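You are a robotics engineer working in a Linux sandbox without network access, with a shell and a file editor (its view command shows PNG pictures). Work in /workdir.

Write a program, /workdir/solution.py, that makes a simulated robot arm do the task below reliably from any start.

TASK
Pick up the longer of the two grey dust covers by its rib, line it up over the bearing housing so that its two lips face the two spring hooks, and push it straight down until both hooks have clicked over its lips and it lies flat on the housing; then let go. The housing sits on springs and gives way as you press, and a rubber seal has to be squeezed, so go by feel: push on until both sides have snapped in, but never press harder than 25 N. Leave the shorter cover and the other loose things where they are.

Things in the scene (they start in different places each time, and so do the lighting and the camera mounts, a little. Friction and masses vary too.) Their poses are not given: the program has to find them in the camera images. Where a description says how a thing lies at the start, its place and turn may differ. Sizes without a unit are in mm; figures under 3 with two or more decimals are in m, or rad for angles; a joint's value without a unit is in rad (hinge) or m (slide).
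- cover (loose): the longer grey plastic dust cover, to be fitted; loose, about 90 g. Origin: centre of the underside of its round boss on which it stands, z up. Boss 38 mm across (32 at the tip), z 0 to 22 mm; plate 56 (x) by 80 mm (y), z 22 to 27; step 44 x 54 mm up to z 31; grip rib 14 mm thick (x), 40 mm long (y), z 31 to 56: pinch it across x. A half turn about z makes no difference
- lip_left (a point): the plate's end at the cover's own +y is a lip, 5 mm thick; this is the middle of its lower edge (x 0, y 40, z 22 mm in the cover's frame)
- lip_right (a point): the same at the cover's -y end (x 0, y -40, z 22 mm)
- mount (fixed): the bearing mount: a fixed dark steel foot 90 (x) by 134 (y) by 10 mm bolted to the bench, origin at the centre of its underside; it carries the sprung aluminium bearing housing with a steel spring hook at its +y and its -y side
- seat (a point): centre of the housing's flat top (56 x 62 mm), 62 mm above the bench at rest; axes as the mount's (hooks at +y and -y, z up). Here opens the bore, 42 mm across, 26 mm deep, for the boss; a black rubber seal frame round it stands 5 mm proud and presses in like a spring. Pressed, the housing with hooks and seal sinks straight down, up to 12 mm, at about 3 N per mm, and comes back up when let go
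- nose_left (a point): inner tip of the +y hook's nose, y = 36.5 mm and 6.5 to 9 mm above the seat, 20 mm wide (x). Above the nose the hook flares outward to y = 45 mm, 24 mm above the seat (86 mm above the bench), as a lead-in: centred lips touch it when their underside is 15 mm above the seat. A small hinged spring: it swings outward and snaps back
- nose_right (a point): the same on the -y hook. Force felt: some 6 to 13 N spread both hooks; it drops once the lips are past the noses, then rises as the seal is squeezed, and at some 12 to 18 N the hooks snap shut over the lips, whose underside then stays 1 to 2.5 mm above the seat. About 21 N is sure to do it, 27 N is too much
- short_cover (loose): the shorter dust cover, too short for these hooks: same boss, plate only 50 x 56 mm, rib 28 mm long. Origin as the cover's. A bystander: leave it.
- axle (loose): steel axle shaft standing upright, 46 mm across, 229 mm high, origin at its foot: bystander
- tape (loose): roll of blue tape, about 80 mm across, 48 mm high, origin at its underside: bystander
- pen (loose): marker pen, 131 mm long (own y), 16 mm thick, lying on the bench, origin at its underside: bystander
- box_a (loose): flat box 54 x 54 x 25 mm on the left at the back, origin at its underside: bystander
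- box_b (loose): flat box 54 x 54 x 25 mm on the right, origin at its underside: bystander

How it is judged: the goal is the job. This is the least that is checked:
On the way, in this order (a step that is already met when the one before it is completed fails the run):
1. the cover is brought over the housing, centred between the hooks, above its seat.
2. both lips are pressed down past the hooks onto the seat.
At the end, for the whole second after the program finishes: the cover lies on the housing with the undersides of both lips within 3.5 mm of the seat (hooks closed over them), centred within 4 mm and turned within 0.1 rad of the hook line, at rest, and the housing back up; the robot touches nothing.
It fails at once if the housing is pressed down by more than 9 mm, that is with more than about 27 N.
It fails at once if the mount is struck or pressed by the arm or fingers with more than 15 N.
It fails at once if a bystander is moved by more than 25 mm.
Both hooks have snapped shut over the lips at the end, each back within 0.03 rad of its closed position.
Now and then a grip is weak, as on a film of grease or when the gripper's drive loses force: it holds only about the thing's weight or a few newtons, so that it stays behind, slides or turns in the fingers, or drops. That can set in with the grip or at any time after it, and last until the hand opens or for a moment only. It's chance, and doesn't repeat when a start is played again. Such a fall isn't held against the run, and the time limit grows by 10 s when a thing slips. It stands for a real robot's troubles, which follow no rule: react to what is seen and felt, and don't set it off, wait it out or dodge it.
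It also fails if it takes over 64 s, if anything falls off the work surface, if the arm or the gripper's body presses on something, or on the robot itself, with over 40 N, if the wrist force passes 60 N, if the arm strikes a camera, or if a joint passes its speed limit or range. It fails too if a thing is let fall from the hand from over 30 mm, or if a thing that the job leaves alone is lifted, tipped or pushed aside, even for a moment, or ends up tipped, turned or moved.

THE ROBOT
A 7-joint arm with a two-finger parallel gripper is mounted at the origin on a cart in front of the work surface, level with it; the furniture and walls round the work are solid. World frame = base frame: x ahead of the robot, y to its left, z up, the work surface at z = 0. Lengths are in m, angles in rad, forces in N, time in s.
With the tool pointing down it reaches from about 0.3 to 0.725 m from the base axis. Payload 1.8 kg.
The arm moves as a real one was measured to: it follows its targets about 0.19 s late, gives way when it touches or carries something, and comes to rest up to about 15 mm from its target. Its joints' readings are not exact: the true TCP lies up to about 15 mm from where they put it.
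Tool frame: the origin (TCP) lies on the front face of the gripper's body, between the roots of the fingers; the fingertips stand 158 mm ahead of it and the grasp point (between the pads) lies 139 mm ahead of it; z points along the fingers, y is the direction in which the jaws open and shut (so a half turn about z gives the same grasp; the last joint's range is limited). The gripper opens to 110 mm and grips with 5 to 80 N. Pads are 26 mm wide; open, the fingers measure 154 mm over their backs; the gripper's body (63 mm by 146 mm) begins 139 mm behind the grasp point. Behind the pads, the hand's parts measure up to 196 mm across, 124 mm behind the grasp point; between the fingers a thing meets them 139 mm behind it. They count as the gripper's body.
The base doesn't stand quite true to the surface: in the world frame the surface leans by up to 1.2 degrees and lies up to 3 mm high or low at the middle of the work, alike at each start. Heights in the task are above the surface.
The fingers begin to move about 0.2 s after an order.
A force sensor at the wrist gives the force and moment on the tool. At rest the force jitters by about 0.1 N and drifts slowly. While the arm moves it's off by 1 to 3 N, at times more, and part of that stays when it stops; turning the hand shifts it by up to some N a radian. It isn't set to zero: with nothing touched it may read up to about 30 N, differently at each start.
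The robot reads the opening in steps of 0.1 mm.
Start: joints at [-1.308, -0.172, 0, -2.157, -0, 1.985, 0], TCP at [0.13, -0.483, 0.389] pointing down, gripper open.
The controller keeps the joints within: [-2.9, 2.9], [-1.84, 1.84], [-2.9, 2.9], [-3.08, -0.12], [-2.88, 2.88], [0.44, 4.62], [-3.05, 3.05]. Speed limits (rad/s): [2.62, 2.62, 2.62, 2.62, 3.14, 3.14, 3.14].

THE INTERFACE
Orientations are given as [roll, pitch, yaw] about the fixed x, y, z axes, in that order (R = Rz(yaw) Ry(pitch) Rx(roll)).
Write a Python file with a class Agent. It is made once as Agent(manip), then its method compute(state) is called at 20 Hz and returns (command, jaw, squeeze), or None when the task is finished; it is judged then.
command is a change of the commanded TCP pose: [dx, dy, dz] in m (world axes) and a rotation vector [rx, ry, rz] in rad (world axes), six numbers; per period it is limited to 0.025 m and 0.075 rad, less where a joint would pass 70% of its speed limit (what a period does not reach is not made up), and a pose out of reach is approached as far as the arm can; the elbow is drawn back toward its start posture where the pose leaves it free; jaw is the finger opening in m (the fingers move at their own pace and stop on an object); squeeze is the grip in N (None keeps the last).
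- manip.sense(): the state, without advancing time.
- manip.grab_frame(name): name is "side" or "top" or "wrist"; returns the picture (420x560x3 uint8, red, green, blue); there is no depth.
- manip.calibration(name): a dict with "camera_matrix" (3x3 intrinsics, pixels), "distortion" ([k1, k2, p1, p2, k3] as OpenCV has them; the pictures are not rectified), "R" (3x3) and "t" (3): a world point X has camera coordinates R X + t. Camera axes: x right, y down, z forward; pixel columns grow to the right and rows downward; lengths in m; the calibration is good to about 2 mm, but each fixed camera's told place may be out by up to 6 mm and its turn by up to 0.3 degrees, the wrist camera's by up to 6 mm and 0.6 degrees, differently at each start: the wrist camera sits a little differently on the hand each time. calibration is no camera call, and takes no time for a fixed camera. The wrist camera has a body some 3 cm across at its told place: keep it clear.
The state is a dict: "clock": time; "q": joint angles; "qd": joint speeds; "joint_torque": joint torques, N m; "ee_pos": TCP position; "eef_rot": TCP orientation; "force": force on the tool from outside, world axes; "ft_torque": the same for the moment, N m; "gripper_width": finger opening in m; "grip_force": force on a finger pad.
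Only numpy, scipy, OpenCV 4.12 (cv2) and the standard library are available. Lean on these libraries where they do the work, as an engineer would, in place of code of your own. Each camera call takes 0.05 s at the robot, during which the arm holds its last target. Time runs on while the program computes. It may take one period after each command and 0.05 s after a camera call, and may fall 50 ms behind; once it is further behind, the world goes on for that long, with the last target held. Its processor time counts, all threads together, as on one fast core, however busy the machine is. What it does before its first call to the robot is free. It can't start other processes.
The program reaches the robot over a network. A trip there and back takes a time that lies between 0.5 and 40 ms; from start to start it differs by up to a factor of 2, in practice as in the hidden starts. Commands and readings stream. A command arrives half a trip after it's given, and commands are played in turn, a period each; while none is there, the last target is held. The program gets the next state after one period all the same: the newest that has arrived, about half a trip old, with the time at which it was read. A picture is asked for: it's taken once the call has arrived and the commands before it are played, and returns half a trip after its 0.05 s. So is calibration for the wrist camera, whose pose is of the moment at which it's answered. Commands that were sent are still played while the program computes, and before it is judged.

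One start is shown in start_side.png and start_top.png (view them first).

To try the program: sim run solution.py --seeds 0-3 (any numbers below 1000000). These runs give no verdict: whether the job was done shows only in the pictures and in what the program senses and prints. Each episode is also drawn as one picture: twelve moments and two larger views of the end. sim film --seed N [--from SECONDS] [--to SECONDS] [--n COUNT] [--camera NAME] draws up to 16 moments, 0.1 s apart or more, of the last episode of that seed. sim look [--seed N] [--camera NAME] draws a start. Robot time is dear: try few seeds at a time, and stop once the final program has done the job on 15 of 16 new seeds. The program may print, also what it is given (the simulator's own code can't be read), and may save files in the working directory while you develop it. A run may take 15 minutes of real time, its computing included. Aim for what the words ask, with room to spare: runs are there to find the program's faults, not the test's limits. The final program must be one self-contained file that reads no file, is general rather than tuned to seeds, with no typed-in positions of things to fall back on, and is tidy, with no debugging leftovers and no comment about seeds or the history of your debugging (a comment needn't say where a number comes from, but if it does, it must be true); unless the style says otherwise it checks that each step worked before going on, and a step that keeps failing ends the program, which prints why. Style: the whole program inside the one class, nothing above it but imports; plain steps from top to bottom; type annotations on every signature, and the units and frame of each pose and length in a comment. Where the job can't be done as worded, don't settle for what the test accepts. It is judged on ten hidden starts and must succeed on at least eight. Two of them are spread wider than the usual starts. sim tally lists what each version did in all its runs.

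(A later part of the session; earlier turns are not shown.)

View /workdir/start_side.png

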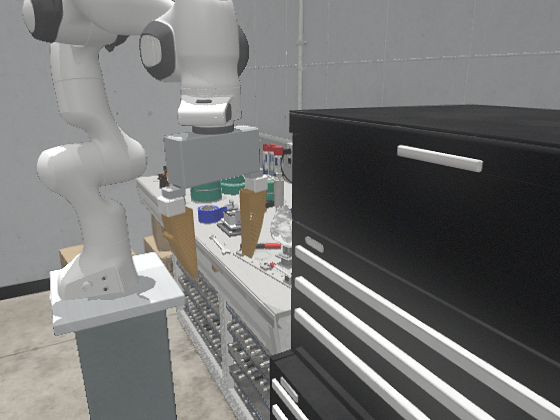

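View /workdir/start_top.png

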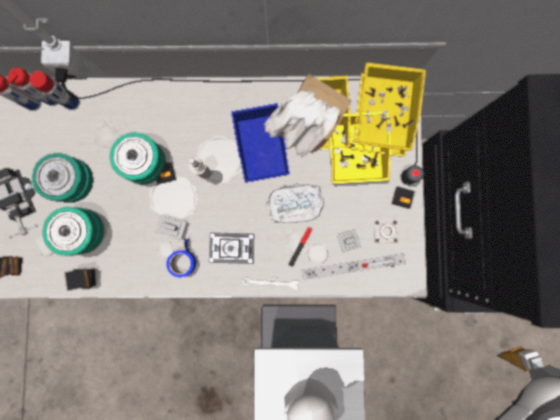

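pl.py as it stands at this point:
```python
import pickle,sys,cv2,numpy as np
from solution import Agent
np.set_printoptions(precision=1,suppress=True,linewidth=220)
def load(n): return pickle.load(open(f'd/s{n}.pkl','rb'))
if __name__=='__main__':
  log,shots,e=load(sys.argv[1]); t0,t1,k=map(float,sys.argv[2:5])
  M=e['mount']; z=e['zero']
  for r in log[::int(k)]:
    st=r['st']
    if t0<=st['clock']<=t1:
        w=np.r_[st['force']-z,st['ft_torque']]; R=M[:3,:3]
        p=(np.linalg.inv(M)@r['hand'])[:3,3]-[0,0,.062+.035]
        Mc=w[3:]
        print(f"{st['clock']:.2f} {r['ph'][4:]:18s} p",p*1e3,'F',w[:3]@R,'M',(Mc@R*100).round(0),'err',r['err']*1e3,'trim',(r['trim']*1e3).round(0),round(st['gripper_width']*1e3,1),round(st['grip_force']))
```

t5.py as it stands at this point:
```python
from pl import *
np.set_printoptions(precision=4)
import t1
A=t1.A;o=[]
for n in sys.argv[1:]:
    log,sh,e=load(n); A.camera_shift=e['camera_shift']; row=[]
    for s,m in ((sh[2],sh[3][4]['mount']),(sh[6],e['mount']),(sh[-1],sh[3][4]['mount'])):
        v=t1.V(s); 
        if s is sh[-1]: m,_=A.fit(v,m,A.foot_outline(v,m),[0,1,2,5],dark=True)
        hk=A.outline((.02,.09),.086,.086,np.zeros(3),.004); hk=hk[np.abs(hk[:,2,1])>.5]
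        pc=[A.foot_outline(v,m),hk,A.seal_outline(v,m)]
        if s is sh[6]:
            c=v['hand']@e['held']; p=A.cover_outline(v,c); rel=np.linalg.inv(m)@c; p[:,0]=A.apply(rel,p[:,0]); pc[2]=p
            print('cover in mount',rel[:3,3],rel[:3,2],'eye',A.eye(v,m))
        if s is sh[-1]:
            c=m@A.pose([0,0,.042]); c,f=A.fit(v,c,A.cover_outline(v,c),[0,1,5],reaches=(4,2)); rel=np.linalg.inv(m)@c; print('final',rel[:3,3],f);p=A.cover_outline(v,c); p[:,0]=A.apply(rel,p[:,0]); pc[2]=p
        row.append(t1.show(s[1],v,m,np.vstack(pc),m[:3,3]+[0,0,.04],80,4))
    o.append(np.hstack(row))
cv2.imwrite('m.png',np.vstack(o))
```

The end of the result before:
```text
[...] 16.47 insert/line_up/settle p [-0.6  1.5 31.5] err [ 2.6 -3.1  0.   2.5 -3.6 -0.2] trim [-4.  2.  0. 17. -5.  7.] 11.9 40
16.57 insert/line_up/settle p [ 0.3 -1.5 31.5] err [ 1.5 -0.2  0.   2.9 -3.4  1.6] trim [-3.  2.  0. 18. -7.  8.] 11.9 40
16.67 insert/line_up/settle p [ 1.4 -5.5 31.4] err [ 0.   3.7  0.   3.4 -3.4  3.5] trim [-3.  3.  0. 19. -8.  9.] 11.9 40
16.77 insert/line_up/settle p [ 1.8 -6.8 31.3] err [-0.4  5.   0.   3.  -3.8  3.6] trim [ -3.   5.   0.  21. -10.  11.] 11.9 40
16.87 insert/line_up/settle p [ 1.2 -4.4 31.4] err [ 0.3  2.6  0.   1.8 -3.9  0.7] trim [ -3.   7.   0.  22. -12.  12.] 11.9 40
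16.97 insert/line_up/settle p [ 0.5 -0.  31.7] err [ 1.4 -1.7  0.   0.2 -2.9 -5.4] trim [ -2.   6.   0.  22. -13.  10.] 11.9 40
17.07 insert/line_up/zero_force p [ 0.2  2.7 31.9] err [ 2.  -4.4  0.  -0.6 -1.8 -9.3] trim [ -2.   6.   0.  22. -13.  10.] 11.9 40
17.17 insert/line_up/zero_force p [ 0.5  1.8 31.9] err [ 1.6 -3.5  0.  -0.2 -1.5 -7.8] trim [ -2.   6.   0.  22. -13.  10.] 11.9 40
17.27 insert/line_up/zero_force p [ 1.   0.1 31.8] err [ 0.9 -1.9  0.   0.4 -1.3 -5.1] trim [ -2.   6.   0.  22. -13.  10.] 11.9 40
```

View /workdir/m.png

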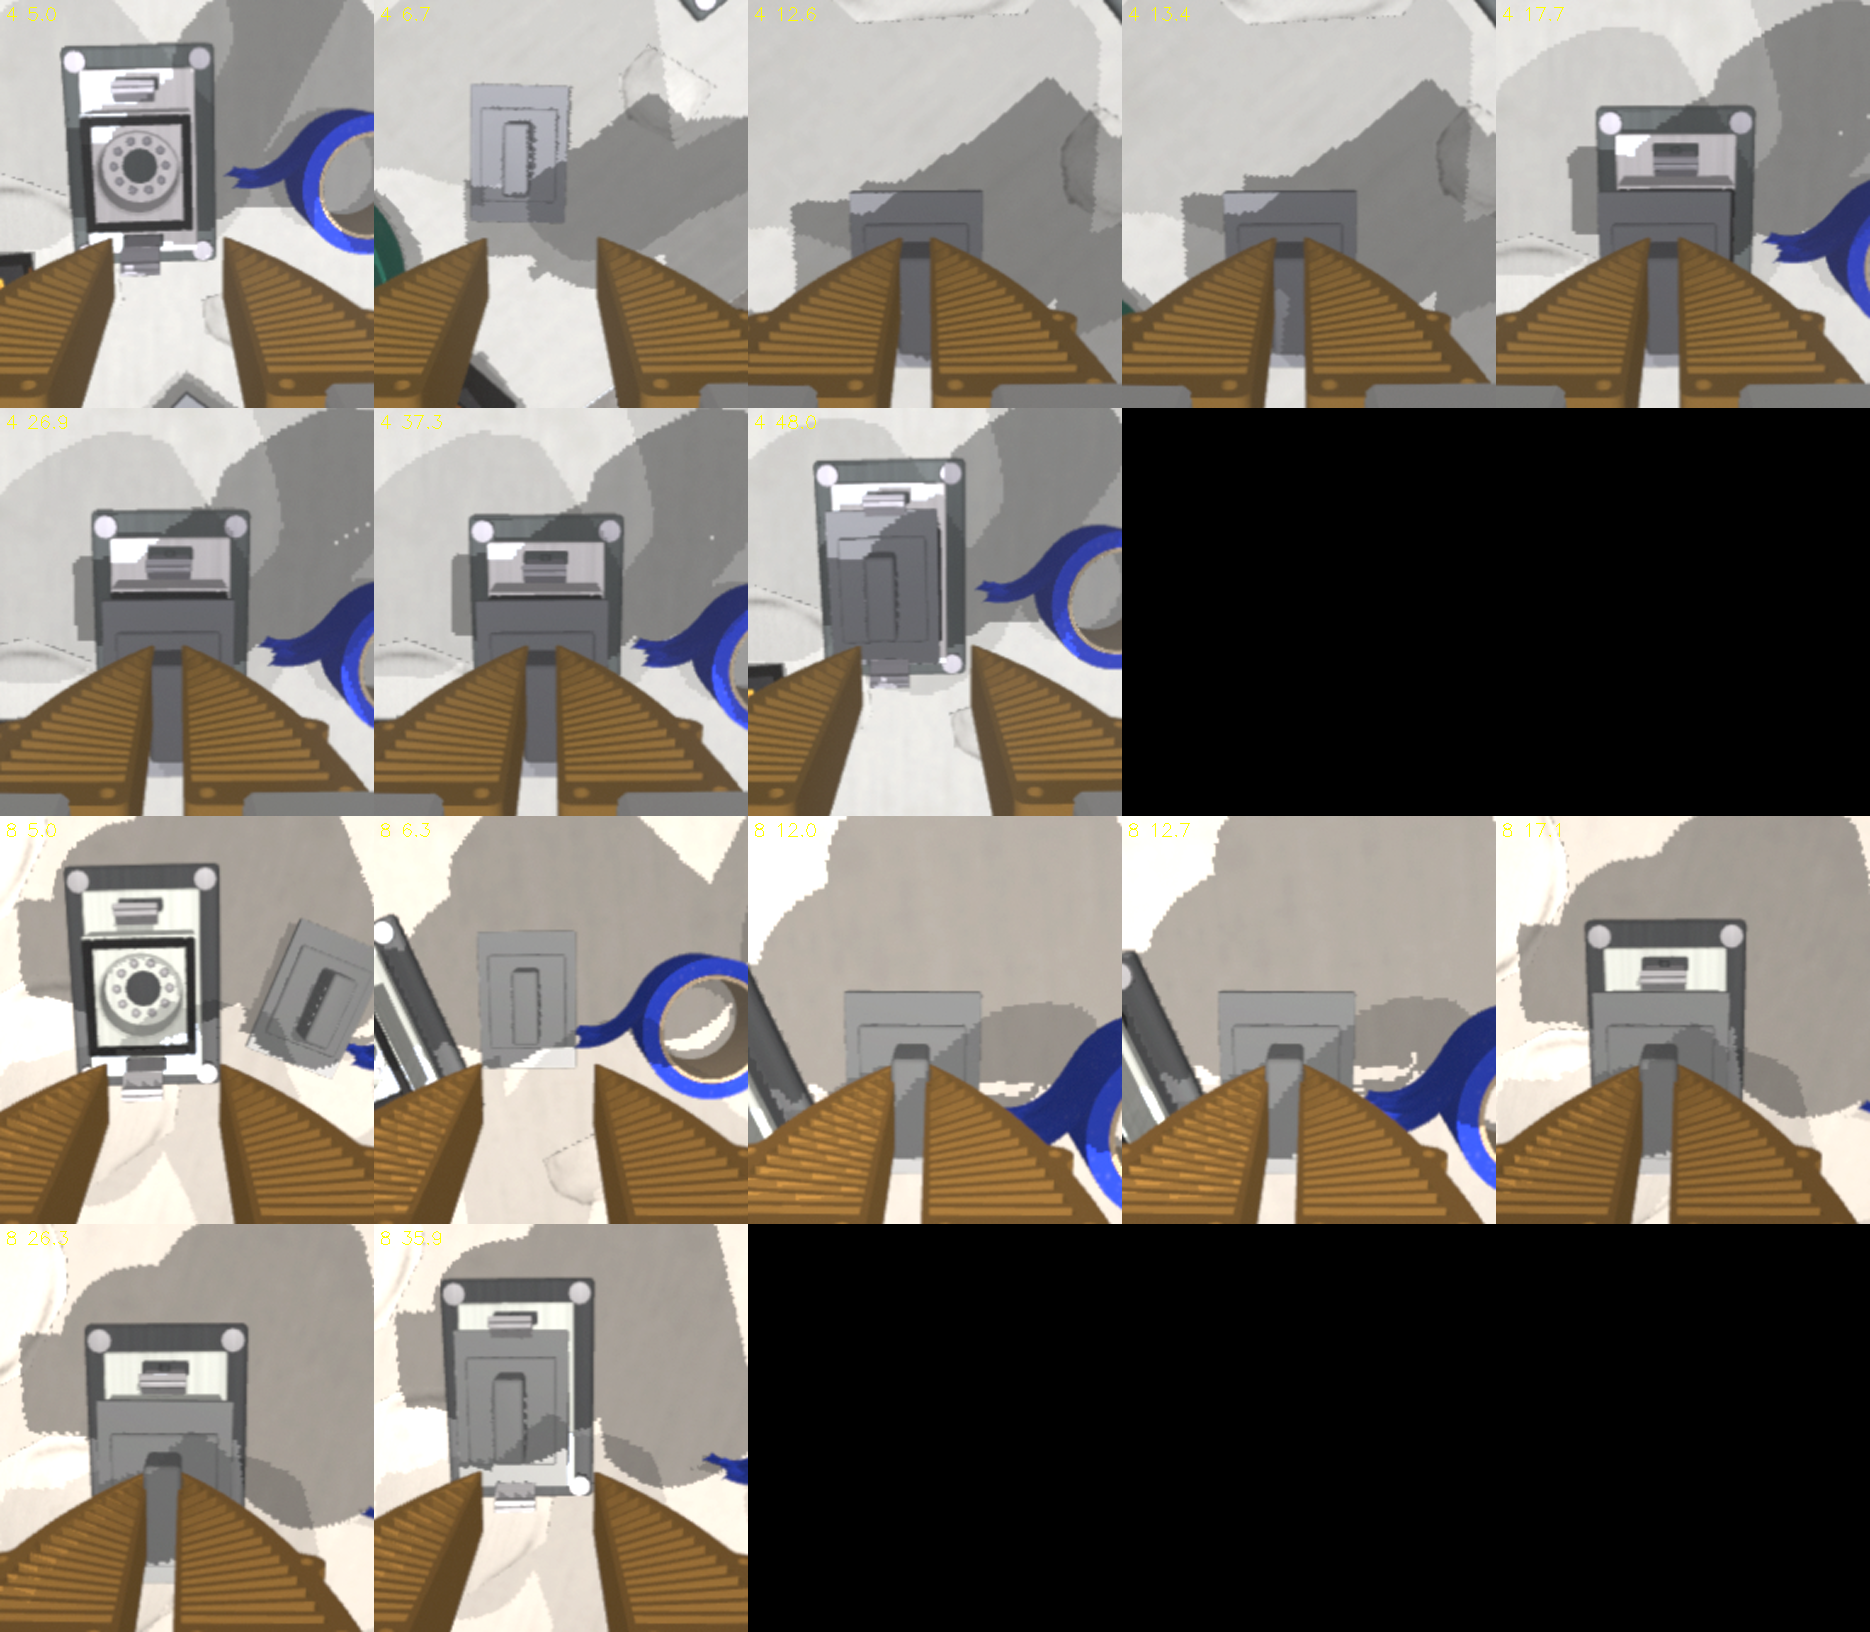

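```bash
cd /workdir; cat > t6.py <<'E'
from pl import *
for n in sys.argv[1:]:
    log,shots,e=load(n); M=e['mount']; z=e['zero']; R=M[:3,:3].copy()
    pr=[r for r in log if r['ph'].endswith('press')]
    if (R.T@pr[0]['hand'][:3,0])[1]<0: M=M@Agent.pose([0,0,0],[0,0,np.pi]); R=M[:3,:3]
    runs=np.split(np.arange(len(pr)),np.nonzero(np.diff([r['st']['clock'] for r in pr])>1)[0]+1)
    for ru in runs:
        q=[pr[i] for i in ru]
        F=np.array([r['st']['force'] for r in q]); T=np.array([r['st']['ft_torque'] for r in q]); F=(F-F[:8].mean(0))@R; T=(T-T[:8].mean(0))@R
        P=np.array([(np.linalg.inv(M)@r['hand']@e['held'])[:3,3]-[0,0,.062] for r in q])*1e3
        s=f'{n} '
        for f in (1.5,4,8,12,16,20):
            i=np.argmax(F[:,2]>f); Fm=F[i-1:i+2].mean(0); Tm=T[i-1:i+2].mean(0)
            s+=f"|{f}: {P[i]} r{np.array([-Tm[1]-.32*Fm[0],Tm[0]-.32*Fm[1]])/Fm[2]*1e3 if f>2 else ''} "
        print(s)
E
python3 t6.py 0 2 3 4 5 6 7 8; python3 t5.py 3 8 4
```

View /workdir/m.png

```text
0 |1.5: [-0.1 -0.  -7.2] r |4: [ -0.2  -0.5 -10.9] r[ 32.2 -25.3] |8: [  0.   -0.4 -17. ] r[39.4  1.9] |12: [  0.1  -0.5 -19.3] r[30.8  6.3] |16: [ -0.1  -0.6 -21.8] r[18.9  4.1] |20: [  0.2  -2.  -27.2] r[13.6  2.4] 
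2 |1.5: [1.1 1.9 0.7] r |4: [ 1.1  1.5 -0.9] r[-0.6 23.1] |8: [ 1.1  0.5 -3.5] r[ 9.1 38.7] |12: [ 1.1 -0.5 -6.6] r[ 2.4 44.9] |16: [  1.2   0.2 -24.1] r[  8.7 -11. ] |20: [  1.2   0.1 -26.5] r[ 5.9 -7.2] 
3 |1.5: [-0.4  0.6 -4.9] r |4: [-0.9  0.6 -8.9] r[ 12.1 -13. ] |8: [ -0.7   0.5 -14.9] r[34. -5.] |12: [ -0.7   0.3 -17.5] r[26.5  6.7] |16: [ -0.7   0.1 -20.1] r[23.  -1.4] |20: [ -0.8  -0.1 -23.1] r[12.8 -1.3] 
4 |1.5: [ 1.3 -8.5 -8.9] r |4: [  1.3  -8.4 -10.2] r[ 35.6 -40.6] |8: [  1.2  -8.  -12.6] r[ 16.1 -36. ] |12: [  1.2  -7.5 -15.2] r[ 13.5 -32.8] |16: [  1.2  -7.1 -17.1] r[ 14.9 -27.4] |20: [  1.3  -7.  -18.9] r[ 19.1 -24.6] 
4 |1.5: [  0.4  -4.5 -11.9] r |4: [ -0.1  -4.9 -12.9] r[ 30.2 -49.4] |8: [ -0.1  -5.  -14.6] r[ 24.8 -18.8] |12: [ -0.1  -4.2 -17.1] r[ 22.  -14.9] |16: [ -0.   -3.1 -19.9] r[ 19.  -29.3] |20: [ -0.   -2.3 -22. ] r[ 13.4 -34.1] 
4 |1.5: [  0.5  -1.3 -21.1] r |4: [  0.2  -1.5 -23.9] r[17.5  2.5] |8: [  0.1  -1.5 -30.6] r[23.3  7.6] |12: [  0.1  -1.9 -34. ] r[26.7  0.9] |16: [  0.1  -2.1 -35.8] r[23.8 -2.4] |20: [  0.1  -2.3 -38.7] r[13.9  2.2] 
5 |1.5: [-0.7 -0.4 -9.8] r |4: [ -1.2  -0.5 -12.9] r[ 50.  -27.5] |8: [ -1.1  -0.8 -19.1] r[31.3 -9.5] |12: [ -1.1  -1.  -21.9] r[25.  -6.8] |16: [ -1.1  -1.1 -24.3] r[21.3 -3.2] |20: [ -1.1  -1.3 -27.2] r[  8.2 -10.8] 
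6 |1.5: [ 0.1  0.1 -3.6] r |4: [-0.2  0.3 -9.5] r[21.9 18.8] |8: [ -0.3  -0.2 -11.7] r[20.   5.9] |12: [ -0.3  -1.4 -16.5] r[23.  29.3] |16: [ -0.3  -1.9 -19.3] r[16.4  8. ] |20: [  0.1  -2.  -28. ] r[11.7 -2.7] 
7 |1.5: [-0.5 -0.1 -7.4] r |4: [ -0.5  -0.5 -11.8] r[ 13.3 -15.8] |8: [ -0.1  -0.4 -17.2] r[13.2  0.2] |12: [ -0.1  -0.6 -20.4] r[12.8 -4.8] |16: [ -0.   -0.7 -22. ] r[19.5 -2. ] |20: [  0.1  -0.8 -25. ] r[12.3 -2. ] 
8 |1.5: [-1.5 -0.7  6.8] r |4: [-1.5 -1.   5.5] r[ 10.6 -40.8] |8: [-1.5 -1.5  2.4] r[ 23.3 -32.8] |12: [-1.5 -0.7  0.4] r[ 11.8 -28.7] |16: [-1.4  0.1 -1.9] r[ 12.7 -42.5] |20: [-0.9  1.6 -5.1] r[ 10.9 -40.5] 
8 |1.5: [-1.1 -0.3  5.9] r |4: [-1.4 -0.4  4.8] r[ -5.4 -65.3] |8: [-1.8 -0.8  2.1] r[  6.6 -51.1] |12: [-1.8 -0.2  0. ] r[ 11.8 -45.4] |16: [-1.7  0.6 -2.3] r[ 12.7 -41.6] |20: [  0.2   0.7 -21.7] r[  6.5 -12.3] 
cover in mount [ 0.0015 -0.0024  0.0754] [0.002  0.0004 1.    ] eye [-0.004  -0.0785  0.3261]
final [ 0.002  -0.0018  0.042 ] 0.5555555555555556
cover in mount [ 0.0005 -0.0016  0.0779] [0.004  0.0051 1.    ] eye [-0.0064 -0.0791  0.3279]
final [ 0.0008 -0.0013  0.042 ] 0.8333333333333334
cover in mount [0.0031 0.0067 0.0598] [0.005 0.001 1.   ] eye [-0.0013 -0.0798  0.3314]
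final [ 0.0008 -0.002   0.042 ] 0.5
```

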